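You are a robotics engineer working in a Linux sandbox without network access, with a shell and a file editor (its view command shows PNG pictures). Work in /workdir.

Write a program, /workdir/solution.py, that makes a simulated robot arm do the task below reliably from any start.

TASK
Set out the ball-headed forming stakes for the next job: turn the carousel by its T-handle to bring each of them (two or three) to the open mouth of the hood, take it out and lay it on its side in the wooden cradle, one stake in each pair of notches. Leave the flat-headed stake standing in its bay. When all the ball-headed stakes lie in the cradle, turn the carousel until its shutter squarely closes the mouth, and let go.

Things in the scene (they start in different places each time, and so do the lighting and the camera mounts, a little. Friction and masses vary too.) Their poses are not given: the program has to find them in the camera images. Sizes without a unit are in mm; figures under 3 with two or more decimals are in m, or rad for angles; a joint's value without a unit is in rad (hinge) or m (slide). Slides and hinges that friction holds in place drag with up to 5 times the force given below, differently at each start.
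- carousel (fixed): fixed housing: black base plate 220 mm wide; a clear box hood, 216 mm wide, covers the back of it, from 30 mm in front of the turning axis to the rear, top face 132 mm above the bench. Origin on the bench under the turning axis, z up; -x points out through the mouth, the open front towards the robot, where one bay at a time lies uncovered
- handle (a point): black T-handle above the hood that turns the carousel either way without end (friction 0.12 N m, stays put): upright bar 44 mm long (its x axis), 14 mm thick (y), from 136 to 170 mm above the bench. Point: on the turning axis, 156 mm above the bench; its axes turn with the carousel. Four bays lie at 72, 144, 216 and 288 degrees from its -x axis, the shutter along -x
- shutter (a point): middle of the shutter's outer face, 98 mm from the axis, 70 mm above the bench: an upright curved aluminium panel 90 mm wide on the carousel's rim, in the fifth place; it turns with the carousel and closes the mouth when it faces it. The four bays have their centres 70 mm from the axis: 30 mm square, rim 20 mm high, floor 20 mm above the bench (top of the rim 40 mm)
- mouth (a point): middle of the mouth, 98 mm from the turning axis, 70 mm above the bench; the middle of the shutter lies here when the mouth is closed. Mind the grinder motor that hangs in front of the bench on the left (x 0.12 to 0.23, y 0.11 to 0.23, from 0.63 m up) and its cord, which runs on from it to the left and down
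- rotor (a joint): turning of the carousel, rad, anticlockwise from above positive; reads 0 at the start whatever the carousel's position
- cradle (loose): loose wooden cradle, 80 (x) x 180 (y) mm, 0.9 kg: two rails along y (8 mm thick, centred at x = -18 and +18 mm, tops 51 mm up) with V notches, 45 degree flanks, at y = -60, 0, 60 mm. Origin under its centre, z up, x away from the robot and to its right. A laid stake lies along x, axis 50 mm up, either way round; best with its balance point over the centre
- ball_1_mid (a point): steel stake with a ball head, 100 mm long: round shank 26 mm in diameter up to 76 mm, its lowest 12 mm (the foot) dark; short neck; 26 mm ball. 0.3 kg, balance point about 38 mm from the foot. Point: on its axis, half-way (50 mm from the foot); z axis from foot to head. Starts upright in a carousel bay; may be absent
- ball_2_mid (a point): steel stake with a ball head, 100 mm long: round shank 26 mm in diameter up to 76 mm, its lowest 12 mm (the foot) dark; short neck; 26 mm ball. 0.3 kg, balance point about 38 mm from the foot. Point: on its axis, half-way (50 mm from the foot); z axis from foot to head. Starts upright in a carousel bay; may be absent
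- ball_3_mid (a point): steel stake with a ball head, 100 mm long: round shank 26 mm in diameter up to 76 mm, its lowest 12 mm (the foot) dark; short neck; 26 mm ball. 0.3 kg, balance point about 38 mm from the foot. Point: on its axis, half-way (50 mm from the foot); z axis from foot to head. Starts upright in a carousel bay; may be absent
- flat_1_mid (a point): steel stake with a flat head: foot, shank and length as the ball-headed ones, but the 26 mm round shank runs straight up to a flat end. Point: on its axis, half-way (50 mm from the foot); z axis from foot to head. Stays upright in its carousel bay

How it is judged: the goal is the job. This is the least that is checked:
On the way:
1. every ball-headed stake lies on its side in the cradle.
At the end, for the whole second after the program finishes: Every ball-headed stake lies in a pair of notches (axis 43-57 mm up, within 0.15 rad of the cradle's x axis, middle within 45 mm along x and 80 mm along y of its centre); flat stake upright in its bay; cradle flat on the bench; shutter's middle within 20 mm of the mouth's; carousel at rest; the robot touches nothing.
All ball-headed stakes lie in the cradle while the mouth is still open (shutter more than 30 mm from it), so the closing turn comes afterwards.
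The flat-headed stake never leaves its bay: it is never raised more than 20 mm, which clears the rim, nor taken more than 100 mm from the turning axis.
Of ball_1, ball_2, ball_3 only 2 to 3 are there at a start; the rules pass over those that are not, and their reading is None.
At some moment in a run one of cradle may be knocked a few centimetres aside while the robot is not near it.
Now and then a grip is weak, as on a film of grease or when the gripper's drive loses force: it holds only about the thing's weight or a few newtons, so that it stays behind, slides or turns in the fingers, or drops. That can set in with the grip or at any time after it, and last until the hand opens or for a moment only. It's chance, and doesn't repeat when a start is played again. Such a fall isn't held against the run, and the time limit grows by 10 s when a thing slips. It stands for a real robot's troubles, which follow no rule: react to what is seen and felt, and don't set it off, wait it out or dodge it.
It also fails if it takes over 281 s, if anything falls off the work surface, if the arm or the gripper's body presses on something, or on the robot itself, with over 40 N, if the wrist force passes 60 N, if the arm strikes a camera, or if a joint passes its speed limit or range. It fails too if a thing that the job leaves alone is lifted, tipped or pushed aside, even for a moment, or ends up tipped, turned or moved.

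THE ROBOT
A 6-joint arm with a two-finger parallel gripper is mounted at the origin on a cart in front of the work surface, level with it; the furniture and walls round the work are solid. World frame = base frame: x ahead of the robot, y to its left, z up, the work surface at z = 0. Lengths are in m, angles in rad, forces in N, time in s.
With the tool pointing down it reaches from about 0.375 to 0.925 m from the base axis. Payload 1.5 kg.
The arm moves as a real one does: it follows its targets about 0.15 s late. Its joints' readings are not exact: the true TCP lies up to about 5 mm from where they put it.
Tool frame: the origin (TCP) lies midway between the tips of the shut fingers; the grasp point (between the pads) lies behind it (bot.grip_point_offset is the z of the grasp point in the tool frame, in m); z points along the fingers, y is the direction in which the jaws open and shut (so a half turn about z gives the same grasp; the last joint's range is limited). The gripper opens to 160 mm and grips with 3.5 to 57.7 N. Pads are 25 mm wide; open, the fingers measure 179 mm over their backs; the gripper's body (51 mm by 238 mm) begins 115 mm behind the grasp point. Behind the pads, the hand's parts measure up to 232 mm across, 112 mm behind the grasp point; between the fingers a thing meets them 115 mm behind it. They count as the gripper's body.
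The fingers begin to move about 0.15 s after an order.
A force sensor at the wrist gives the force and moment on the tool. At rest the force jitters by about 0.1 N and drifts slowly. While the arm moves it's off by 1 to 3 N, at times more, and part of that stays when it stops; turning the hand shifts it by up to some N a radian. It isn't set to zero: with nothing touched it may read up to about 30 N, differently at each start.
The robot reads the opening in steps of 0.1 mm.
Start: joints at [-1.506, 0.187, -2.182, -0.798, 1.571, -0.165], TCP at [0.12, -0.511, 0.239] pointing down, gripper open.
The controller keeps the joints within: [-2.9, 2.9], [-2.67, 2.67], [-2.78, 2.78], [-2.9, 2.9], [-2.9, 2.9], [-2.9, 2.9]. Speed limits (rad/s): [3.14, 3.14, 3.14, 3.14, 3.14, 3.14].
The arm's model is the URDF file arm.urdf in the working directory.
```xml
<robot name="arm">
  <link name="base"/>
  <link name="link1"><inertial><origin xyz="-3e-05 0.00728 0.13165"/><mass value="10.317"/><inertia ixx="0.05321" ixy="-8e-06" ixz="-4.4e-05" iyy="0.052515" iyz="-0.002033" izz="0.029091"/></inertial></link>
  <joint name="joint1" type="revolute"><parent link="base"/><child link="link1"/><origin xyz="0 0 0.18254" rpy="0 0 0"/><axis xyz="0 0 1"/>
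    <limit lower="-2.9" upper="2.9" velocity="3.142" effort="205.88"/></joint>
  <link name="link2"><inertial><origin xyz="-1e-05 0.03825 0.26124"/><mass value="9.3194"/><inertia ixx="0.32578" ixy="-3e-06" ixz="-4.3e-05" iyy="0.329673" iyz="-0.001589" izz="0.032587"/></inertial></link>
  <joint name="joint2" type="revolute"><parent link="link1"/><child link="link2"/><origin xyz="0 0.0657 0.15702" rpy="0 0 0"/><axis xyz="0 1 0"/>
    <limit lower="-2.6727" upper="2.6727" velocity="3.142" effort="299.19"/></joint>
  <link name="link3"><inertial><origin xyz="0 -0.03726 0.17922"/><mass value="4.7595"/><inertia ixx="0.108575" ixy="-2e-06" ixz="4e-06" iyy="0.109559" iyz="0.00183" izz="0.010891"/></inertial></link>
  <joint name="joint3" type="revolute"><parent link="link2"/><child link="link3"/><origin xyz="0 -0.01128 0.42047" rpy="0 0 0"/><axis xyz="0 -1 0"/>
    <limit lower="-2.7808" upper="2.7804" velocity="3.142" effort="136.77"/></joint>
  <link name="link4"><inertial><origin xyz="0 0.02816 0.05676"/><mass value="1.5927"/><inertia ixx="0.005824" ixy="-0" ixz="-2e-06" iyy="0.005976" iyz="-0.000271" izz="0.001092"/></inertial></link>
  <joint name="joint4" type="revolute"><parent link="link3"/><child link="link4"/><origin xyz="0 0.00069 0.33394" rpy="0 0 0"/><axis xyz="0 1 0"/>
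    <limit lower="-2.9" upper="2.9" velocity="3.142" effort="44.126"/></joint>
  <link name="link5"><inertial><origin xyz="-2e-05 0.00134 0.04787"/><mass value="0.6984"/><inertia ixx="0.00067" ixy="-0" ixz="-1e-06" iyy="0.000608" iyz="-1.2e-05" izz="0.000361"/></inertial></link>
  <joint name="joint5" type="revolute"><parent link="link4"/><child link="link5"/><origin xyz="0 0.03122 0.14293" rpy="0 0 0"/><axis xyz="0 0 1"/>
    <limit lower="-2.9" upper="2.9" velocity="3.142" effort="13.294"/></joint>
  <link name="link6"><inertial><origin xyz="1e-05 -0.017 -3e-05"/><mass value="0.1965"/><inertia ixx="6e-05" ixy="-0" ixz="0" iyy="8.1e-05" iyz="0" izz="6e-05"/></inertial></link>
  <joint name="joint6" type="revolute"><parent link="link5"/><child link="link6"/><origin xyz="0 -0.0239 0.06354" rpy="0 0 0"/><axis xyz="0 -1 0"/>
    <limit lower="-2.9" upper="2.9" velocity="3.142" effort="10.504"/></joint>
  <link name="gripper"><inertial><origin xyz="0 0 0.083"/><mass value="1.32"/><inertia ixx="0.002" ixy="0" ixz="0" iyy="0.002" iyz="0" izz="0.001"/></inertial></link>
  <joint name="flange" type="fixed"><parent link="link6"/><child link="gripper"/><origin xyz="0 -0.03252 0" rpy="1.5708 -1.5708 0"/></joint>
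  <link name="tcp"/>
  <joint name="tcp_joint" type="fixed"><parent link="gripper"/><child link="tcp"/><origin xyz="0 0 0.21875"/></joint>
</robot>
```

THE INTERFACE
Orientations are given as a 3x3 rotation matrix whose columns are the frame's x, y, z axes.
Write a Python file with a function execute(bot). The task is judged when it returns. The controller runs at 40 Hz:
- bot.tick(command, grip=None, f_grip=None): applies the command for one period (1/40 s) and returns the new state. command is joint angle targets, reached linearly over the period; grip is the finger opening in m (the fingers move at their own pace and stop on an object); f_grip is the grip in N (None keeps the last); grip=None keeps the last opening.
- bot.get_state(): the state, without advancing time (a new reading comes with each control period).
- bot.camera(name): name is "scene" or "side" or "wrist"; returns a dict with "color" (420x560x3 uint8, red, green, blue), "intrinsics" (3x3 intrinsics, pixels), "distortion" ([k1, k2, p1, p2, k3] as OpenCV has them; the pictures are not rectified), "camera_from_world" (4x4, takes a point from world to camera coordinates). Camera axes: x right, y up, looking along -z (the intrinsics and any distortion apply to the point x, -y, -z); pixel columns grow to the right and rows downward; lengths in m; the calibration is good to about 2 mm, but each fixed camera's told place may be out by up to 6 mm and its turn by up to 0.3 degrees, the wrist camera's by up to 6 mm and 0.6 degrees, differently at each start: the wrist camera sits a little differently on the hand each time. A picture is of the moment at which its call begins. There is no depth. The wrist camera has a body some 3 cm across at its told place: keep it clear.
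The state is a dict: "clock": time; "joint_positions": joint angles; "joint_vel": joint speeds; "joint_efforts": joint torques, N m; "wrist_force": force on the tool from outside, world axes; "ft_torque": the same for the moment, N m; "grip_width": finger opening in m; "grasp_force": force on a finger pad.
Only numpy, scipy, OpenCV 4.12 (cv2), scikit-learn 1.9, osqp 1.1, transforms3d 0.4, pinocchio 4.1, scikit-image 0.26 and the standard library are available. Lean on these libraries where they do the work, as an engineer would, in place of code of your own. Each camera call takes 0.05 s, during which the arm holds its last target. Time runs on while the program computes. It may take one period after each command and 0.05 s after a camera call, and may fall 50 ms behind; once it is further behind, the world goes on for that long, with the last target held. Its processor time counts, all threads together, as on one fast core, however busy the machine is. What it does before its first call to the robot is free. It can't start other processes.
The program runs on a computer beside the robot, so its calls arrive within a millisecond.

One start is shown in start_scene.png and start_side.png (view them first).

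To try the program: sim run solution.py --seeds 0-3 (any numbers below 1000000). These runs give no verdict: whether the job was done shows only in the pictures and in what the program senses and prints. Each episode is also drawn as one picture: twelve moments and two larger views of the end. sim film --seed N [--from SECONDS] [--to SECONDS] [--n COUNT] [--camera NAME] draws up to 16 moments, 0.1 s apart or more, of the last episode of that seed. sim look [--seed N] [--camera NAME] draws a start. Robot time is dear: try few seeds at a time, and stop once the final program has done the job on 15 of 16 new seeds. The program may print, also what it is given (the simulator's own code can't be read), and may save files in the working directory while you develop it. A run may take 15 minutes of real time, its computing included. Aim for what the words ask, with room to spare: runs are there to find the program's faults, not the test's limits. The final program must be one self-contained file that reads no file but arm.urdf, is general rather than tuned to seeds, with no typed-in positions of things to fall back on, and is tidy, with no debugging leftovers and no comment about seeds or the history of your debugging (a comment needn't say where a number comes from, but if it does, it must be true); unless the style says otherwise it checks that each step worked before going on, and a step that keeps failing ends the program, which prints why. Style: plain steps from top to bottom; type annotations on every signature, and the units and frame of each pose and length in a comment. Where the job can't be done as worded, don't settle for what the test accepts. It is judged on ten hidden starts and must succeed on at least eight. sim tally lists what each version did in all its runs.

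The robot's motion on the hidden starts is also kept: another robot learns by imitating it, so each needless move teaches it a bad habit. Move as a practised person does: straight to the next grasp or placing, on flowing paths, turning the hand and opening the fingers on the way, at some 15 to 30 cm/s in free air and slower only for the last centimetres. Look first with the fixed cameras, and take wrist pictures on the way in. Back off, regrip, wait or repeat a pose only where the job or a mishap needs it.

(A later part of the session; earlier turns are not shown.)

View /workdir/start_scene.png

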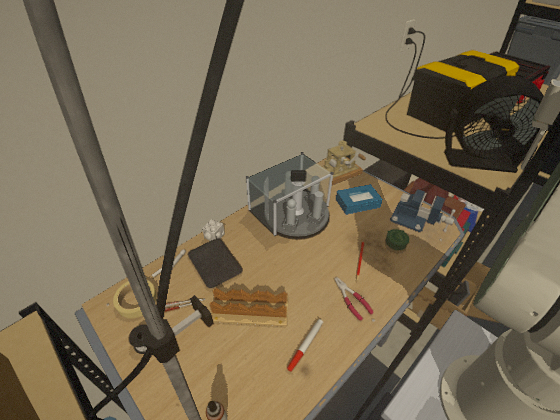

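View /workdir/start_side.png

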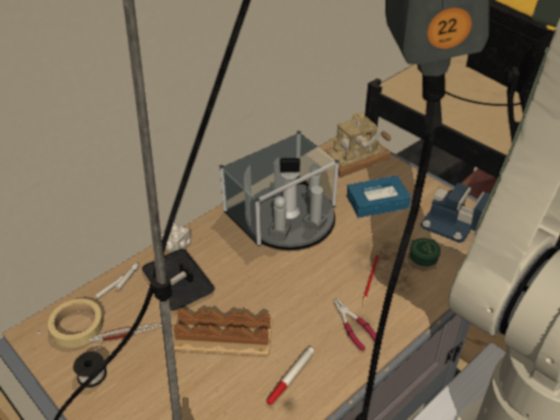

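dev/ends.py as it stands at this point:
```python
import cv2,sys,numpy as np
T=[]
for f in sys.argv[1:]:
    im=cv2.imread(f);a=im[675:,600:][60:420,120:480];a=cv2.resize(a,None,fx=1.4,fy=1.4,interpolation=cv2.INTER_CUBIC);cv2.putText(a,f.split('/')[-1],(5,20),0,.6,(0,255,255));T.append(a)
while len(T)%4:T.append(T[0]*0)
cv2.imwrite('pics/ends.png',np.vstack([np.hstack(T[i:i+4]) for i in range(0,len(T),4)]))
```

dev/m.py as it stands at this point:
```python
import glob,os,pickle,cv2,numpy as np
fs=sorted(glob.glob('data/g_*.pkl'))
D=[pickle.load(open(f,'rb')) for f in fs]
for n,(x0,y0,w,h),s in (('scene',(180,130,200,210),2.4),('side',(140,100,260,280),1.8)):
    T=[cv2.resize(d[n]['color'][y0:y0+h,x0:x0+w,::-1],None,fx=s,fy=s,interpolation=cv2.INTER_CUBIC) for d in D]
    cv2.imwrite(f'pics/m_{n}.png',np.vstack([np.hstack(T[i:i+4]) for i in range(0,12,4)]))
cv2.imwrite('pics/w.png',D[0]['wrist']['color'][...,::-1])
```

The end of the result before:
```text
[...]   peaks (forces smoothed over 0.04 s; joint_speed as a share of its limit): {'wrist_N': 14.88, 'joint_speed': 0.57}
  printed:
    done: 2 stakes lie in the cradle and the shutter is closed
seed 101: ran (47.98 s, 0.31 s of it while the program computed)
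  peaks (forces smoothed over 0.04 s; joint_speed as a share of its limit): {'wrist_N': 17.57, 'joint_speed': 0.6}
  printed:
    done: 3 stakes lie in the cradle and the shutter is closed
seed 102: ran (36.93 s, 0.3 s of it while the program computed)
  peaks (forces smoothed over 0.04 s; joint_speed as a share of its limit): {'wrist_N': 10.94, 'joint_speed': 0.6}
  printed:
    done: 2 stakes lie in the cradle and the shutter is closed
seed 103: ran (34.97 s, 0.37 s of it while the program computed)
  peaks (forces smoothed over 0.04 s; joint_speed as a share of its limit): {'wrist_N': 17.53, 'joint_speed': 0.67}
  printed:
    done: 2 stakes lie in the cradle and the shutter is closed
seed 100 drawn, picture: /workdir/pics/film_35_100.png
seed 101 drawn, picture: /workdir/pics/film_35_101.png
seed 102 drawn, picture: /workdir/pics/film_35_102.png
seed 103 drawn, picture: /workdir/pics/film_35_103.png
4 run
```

```bash
cd /workdir && python dev/ends.py pics/film_35_10[0-3].png
```

View /workdir/pics/ends.png

View /workdir/pics/film_35_101.png

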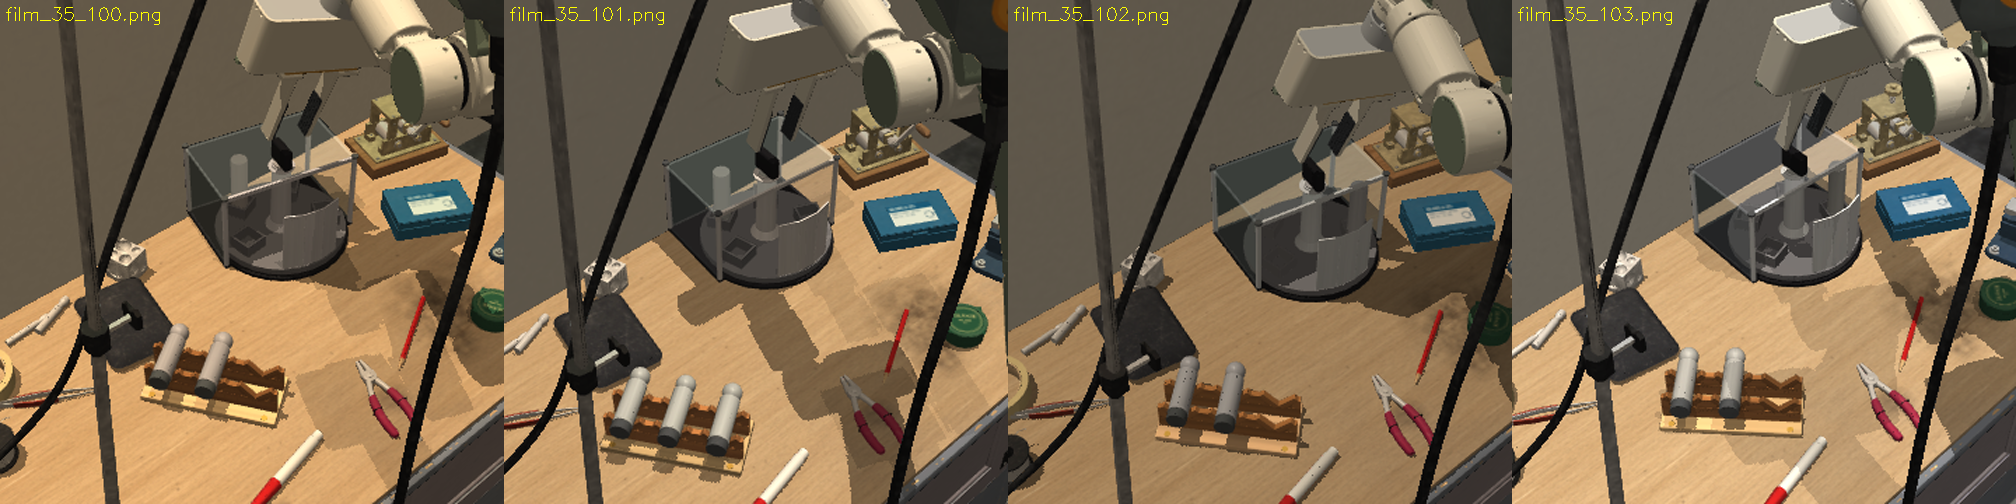

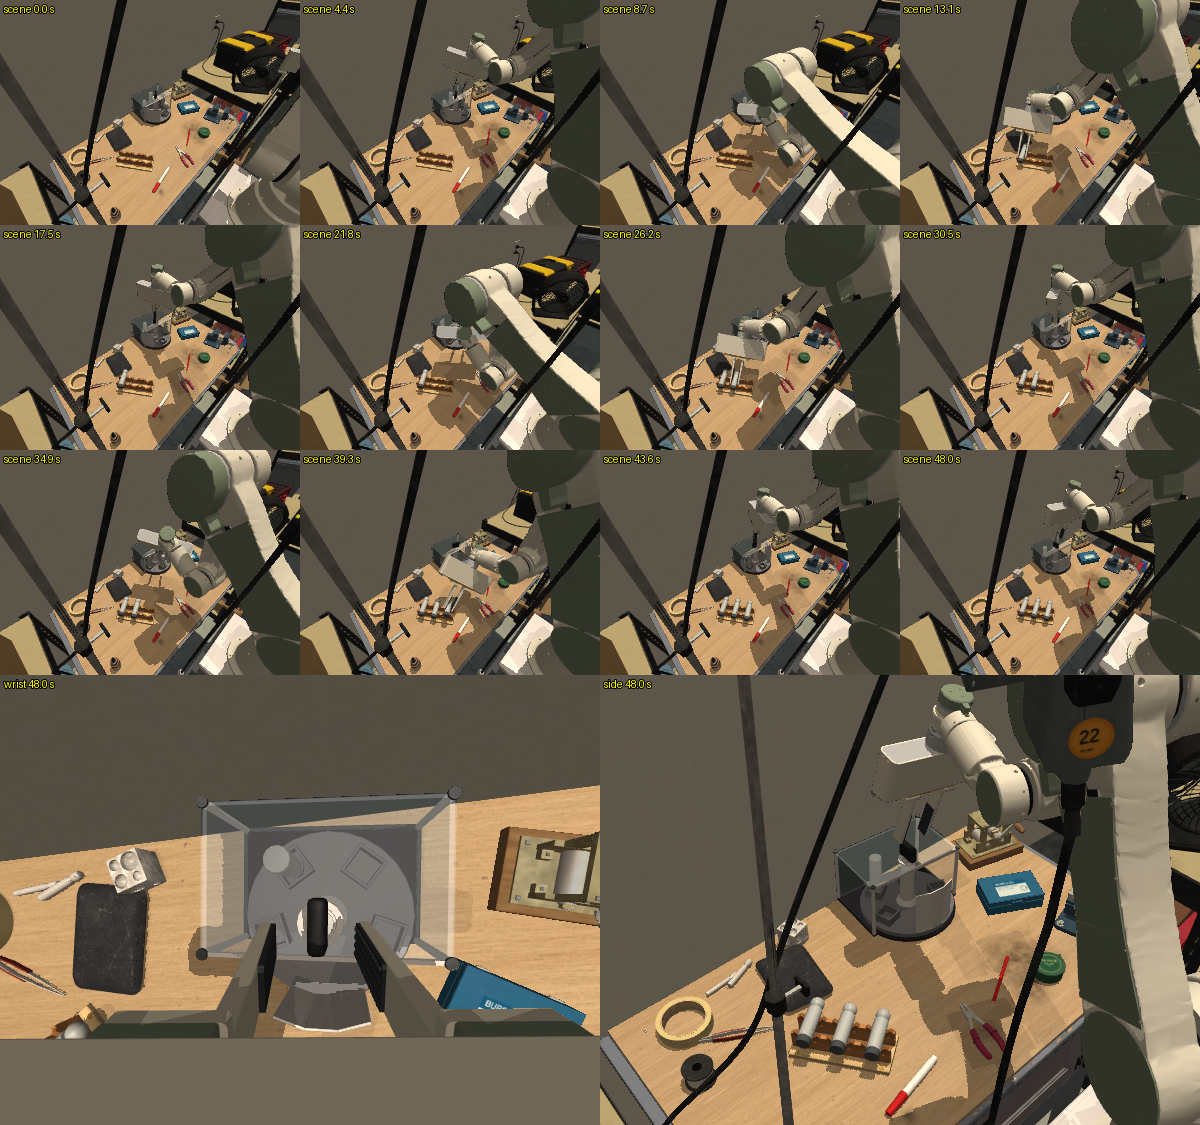

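```bash
cd /workdir && sim run solution.py --seeds 104-107 --film && python dev/ends.py pics/film_*_10[4-7].png
```

View /workdir/pics/ends.png

```text
seed 104: ran (46.91 s, 0.33 s of it while the program computed)
  peaks (forces smoothed over 0.04 s; joint_speed as a share of its limit): {'wrist_N': 16.96, 'joint_speed': 0.6}
  printed:
    done: 3 stakes lie in the cradle and the shutter is closed
seed 105: ran (48.63 s, 0.33 s of it while the program computed)
  peaks (forces smoothed over 0.04 s; joint_speed as a share of its limit): {'wrist_N': 18.93, 'joint_speed': 0.63}
  printed:
    done: 3 stakes lie in the cradle and the shutter is closed
seed 106: ran (47.29 s, 0.34 s of it while the program computed)
  peaks (forces smoothed over 0.04 s; joint_speed as a share of its limit): {'wrist_N': 15.04, 'joint_speed': 0.61}
  printed:
    done: 3 stakes lie in the cradle and the shutter is closed
seed 107: ran (33.44 s, 0.27 s of it while the program computed)
  peaks (forces smoothed over 0.04 s; joint_speed as a share of its limit): {'wrist_N': 14.93, 'joint_speed': 0.6}
  printed:
    done: 2 stakes lie in the cradle and the shutter is closed
seed 104 drawn, picture: /workdir/pics/film_39_104.png
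seed 105 drawn, picture: /workdir/pics/film_39_105.png
seed 106 drawn, picture: /workdir/pics/film_39_106.png
seed 107 drawn, picture: /workdir/pics/film_39_107.png
4 run
```

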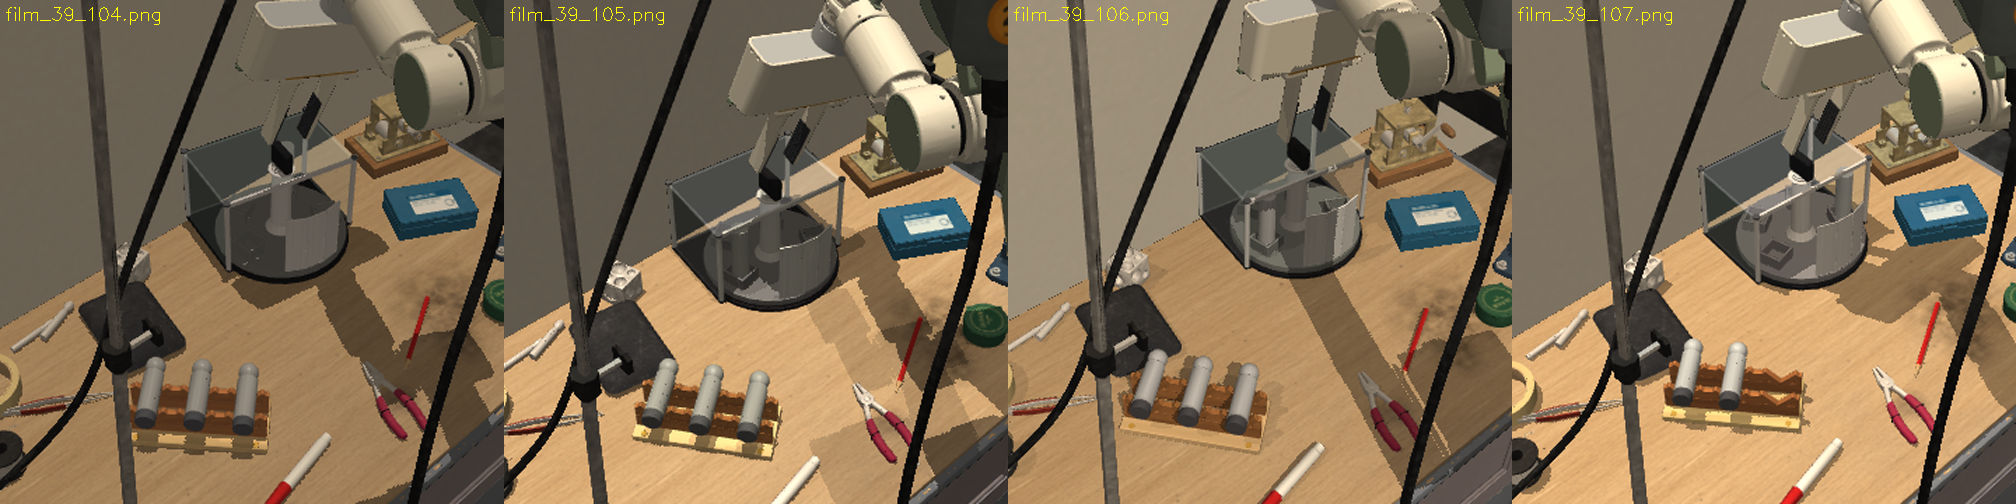

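```bash
cd /workdir && sim run solution.py --seeds 108-111 --film && python dev/ends.py pics/film_*_10[89].png pics/film_*_11[01].png
```

View /workdir/pics/ends.png

```text
seed 108: ran (32.89 s, 0.29 s of it while the program computed)
  peaks (forces smoothed over 0.04 s; joint_speed as a share of its limit): {'wrist_N': 15.12, 'joint_speed': 0.56}
  printed:
    done: 2 stakes lie in the cradle and the shutter is closed
seed 109: ran (34.33 s, 0.28 s of it while the program computed)
  peaks (forces smoothed over 0.04 s; joint_speed as a share of its limit): {'wrist_N': 12.69, 'joint_speed': 0.6}
  printed:
    done: 2 stakes lie in the cradle and the shutter is closed
seed 110: ran (37.33 s, 0.23 s of it while the program computed)
  peaks (forces smoothed over 0.04 s; joint_speed as a share of its limit): {'wrist_N': 13.39, 'joint_speed': 0.6}
  printed:
    done: 2 stakes lie in the cradle and the shutter is closed
seed 111: ran (35.23 s, 0.26 s of it while the program computed)
  peaks (forces smoothed over 0.04 s; joint_speed as a share of its limit): {'wrist_N': 14.75, 'joint_speed': 0.59}
  printed:
    done: 2 stakes lie in the cradle and the shutter is closed
seed 108 drawn, picture: /workdir/pics/film_43_108.png
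seed 109 drawn, picture: /workdir/pics/film_43_109.png
seed 110 drawn, picture: /workdir/pics/film_43_110.png
seed 111 drawn, picture: /workdir/pics/film_43_111.png
4 run
```

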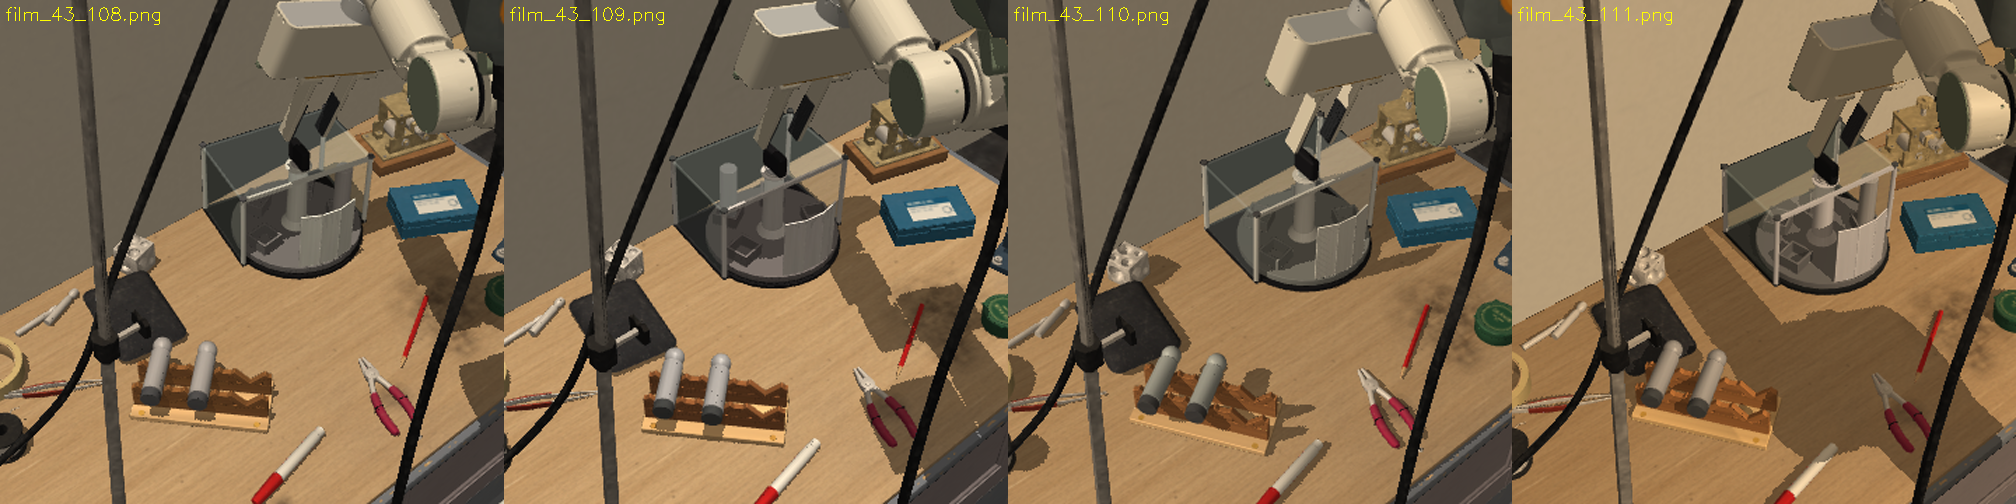

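```bash
cd /workdir && sim run solution.py --seeds 112-115 --film && python dev/ends.py pics/film_*_11[2-5].png; python - <<'E'
import cv2,glob,numpy as np
T=[]
for s in range(100,116):
    im=cv2.imread(glob.glob(f'pics/film_*_{s}.png')[0])[675:,:600][80:380,160:490];im=cv2.resize(im,None,fx=1.5,fy=1.5,interpolation=cv2.INTER_CUBIC);cv2.putText(im,str(s),(5,22),0,.7,(0,255,255));T.append(im)
cv2.imwrite('pics/w.png',np.vstack([np.hstack(T[i:i+4]) for i in range(0,16,4)]))
E
sim tally
```

View /workdir/pics/ends.png

View /workdir/pics/w.png

```text
seed 112: ran (34.91 s, 0.36 s of it while the program computed)
  peaks (forces smoothed over 0.04 s; joint_speed as a share of its limit): {'wrist_N': 14.47, 'joint_speed': 0.66}
  printed:
    done: 2 stakes lie in the cradle and the shutter is closed
seed 113: ran (37.11 s, 0.28 s of it while the program computed)
  peaks (forces smoothed over 0.04 s; joint_speed as a share of its limit): {'wrist_N': 15.34, 'joint_speed': 0.61}
  printed:
    done: 2 stakes lie in the cradle and the shutter is closed
seed 114: ran (53.53 s, 0.33 s of it while the program computed)
  peaks (forces smoothed over 0.04 s; joint_speed as a share of its limit): {'wrist_N': 11.71, 'joint_speed': 0.68}
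  printed:
    done: 3 stakes lie in the cradle and the shutter is closed
seed 115: ran (35.27 s, 0.27 s of it while the program computed)
  peaks (forces smoothed over 0.04 s; joint_speed as a share of its limit): {'wrist_N': 15.53, 'joint_speed': 0.6}
  printed:
    done: 2 stakes lie in the cradle and the shutter is closed
seed 112 drawn, picture: /workdir/pics/film_47_112.png
seed 113 drawn, picture: /workdir/pics/film_47_113.png
seed 114 drawn, picture: /workdir/pics/film_47_114.png
seed 115 drawn, picture: /workdir/pics/film_47_115.png
4 run
versions 1-3: 13 runs
version 4, dev/ex2.py: 1 runs, on seeds 1; peak wrist force 2 N, highest fall 0 mm, largest shift of a thing to be left alone 0 mm
version 5, dev/ex3.py: 1 runs, on seeds 1; peak wrist force 3 N, highest fall 0 mm, largest shift of a thing to be left alone 0 mm
version 6, dev/rec.py: 1 runs, on seeds 1; peak wrist force 20 N, highest fall 1 mm, largest shift of a thing to be left alone 0 mm
version 7, dev/rec.py: 4 runs, on seeds 5-8; peak wrist force 25 N, highest fall 0 mm, largest shift of a thing to be left alone 0 mm
version 8, dev/rec.py: 4 runs, on seeds 20-23; peak wrist force 16 N, highest fall 1 mm, largest shift of a thing to be left alone 0 mm
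version 9, dev/rec_30.py: 1 runs, on seeds 30; peak wrist force 18 N, highest fall 0 mm, largest shift of a thing to be left alone 0 mm
version 10, dev/rec_31.py: 1 runs, on seeds 31; peak wrist force 20 N, highest fall 57 mm, largest shift of a thing to be left alone 0 mm
version 11, dev/rec_30.py: 1 runs, on seeds 30; peak wrist force 14 N, highest fall 52 mm, largest shift of a thing to be left alone 0 mm
version 12, dev/rec_32.py: 1 runs, on seeds 32; peak wrist force 9 N, highest fall 21 mm, largest shift of a thing to be left alone 0 mm
version 13, dev/rec_30.py: 1 runs, on seeds 30; peak wrist force 25 N, highest fall 57 mm, largest shift of a thing to be left alone 0 mm
version 14, dev/rec.py: 2 runs, on seeds 32-33; peak wrist force 11 N, highest fall 0 mm, largest shift of a thing to be left alone 0 mm
version 15, solution.py as it stands: 16 runs, on seeds 100-115; peak wrist force 19 N, highest fall 1 mm, largest shift of a thing to be left alone 0 mm
```

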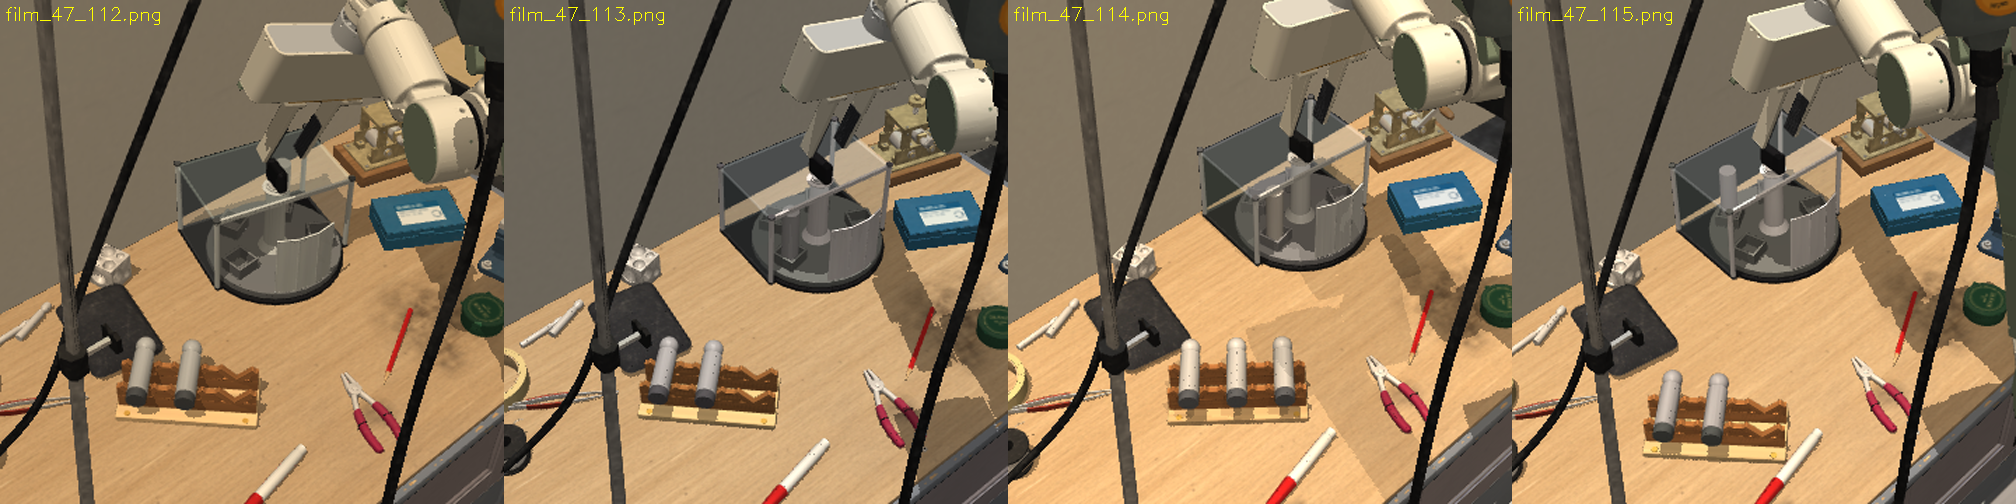

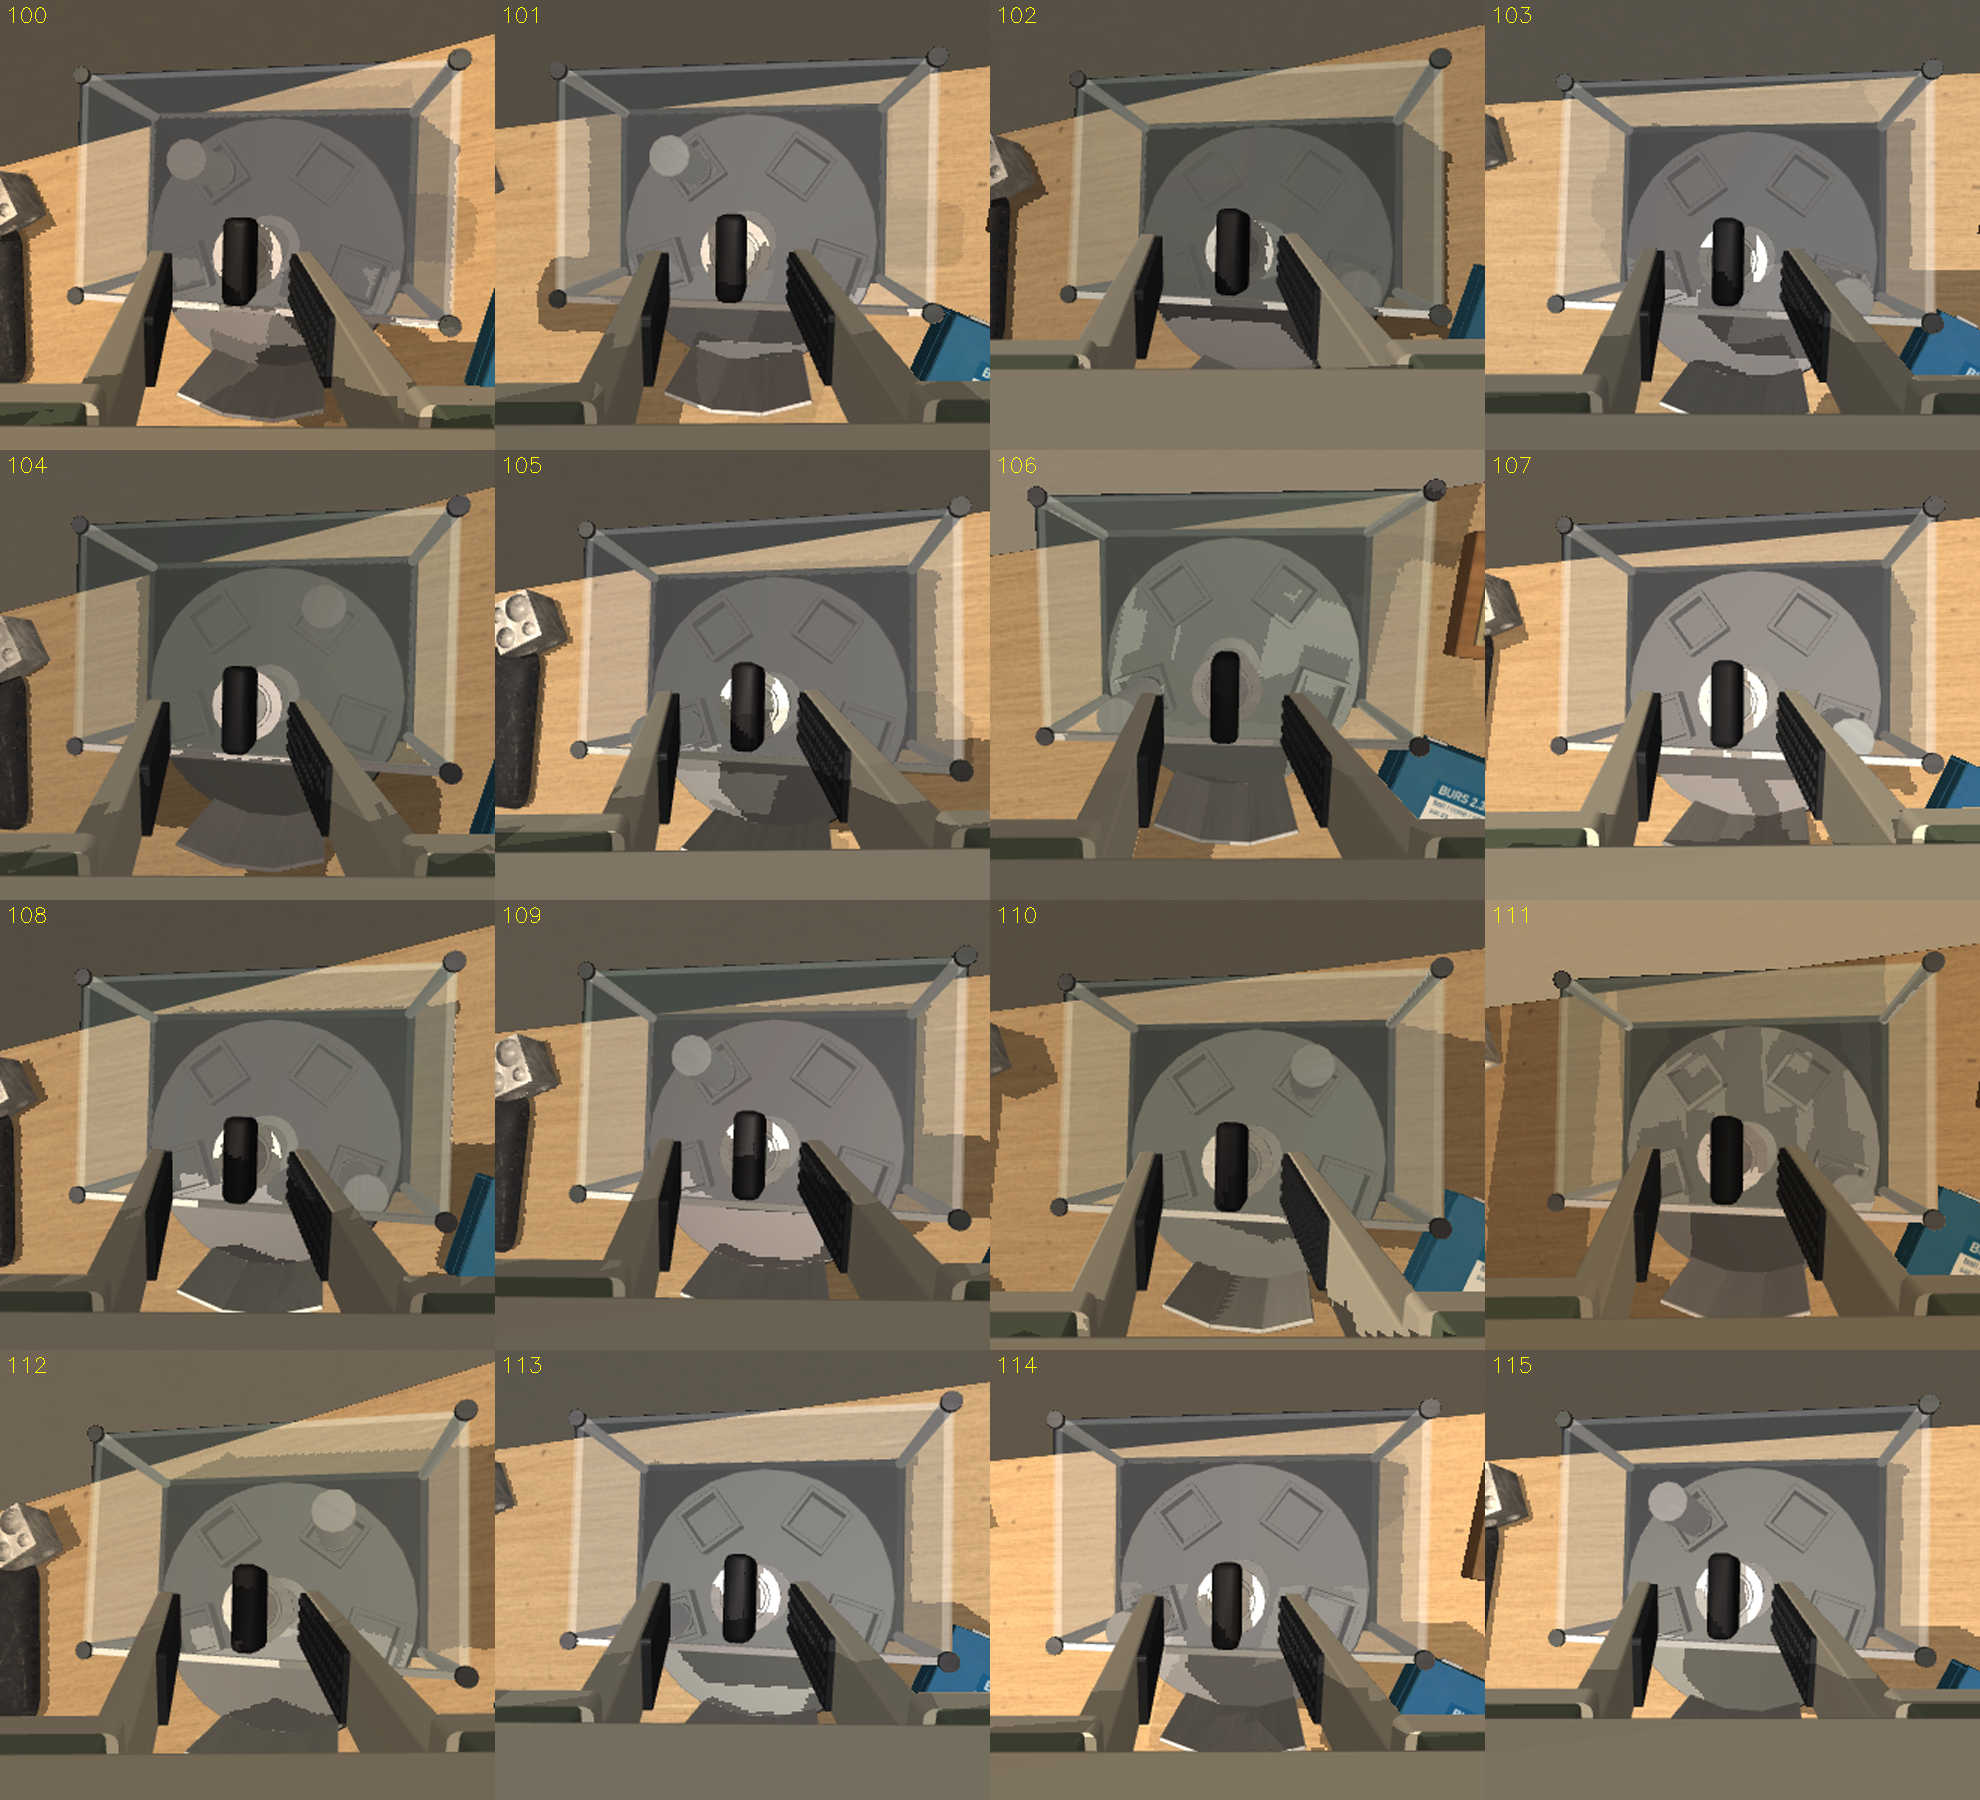

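```bash
cd /workdir && python - <<'E'
import cv2,glob,numpy as np
T=[]
for s in range(100,116):
    im=cv2.imread(glob.glob(f'pics/film_*_{s}.png')[0]);a=im[:225,:300][125:195,90:180];b=im[450:675,900:][125:195,90:180]
    p=cv2.resize(np.hstack([a,b,cv2.absdiff(a,b)*2]),None,fx=2,fy=2,interpolation=cv2.INTER_CUBIC);cv2.putText(p,str(s),(5,18),0,.6,(0,255,255));T.append(p)
cv2.imwrite('pics/w.png',np.vstack([np.hstack(T[i:i+2]) for i in range(0,16,2)]))
E
grep -nE "seed|debug|pickle|open\(" solution.py; wc -l solution.py
```

View /workdir/pics/w.png

```text
1179 solution.py
```

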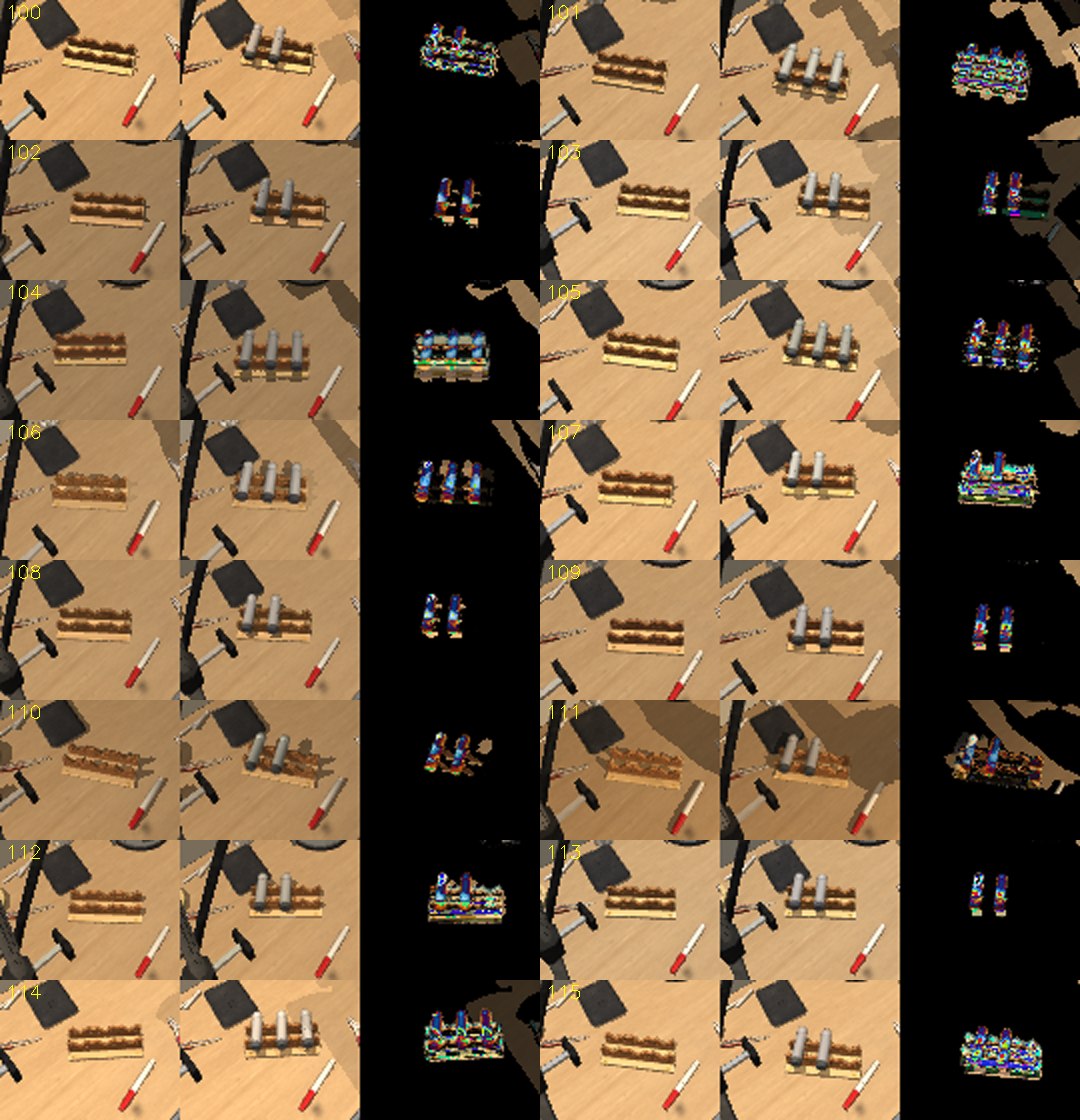

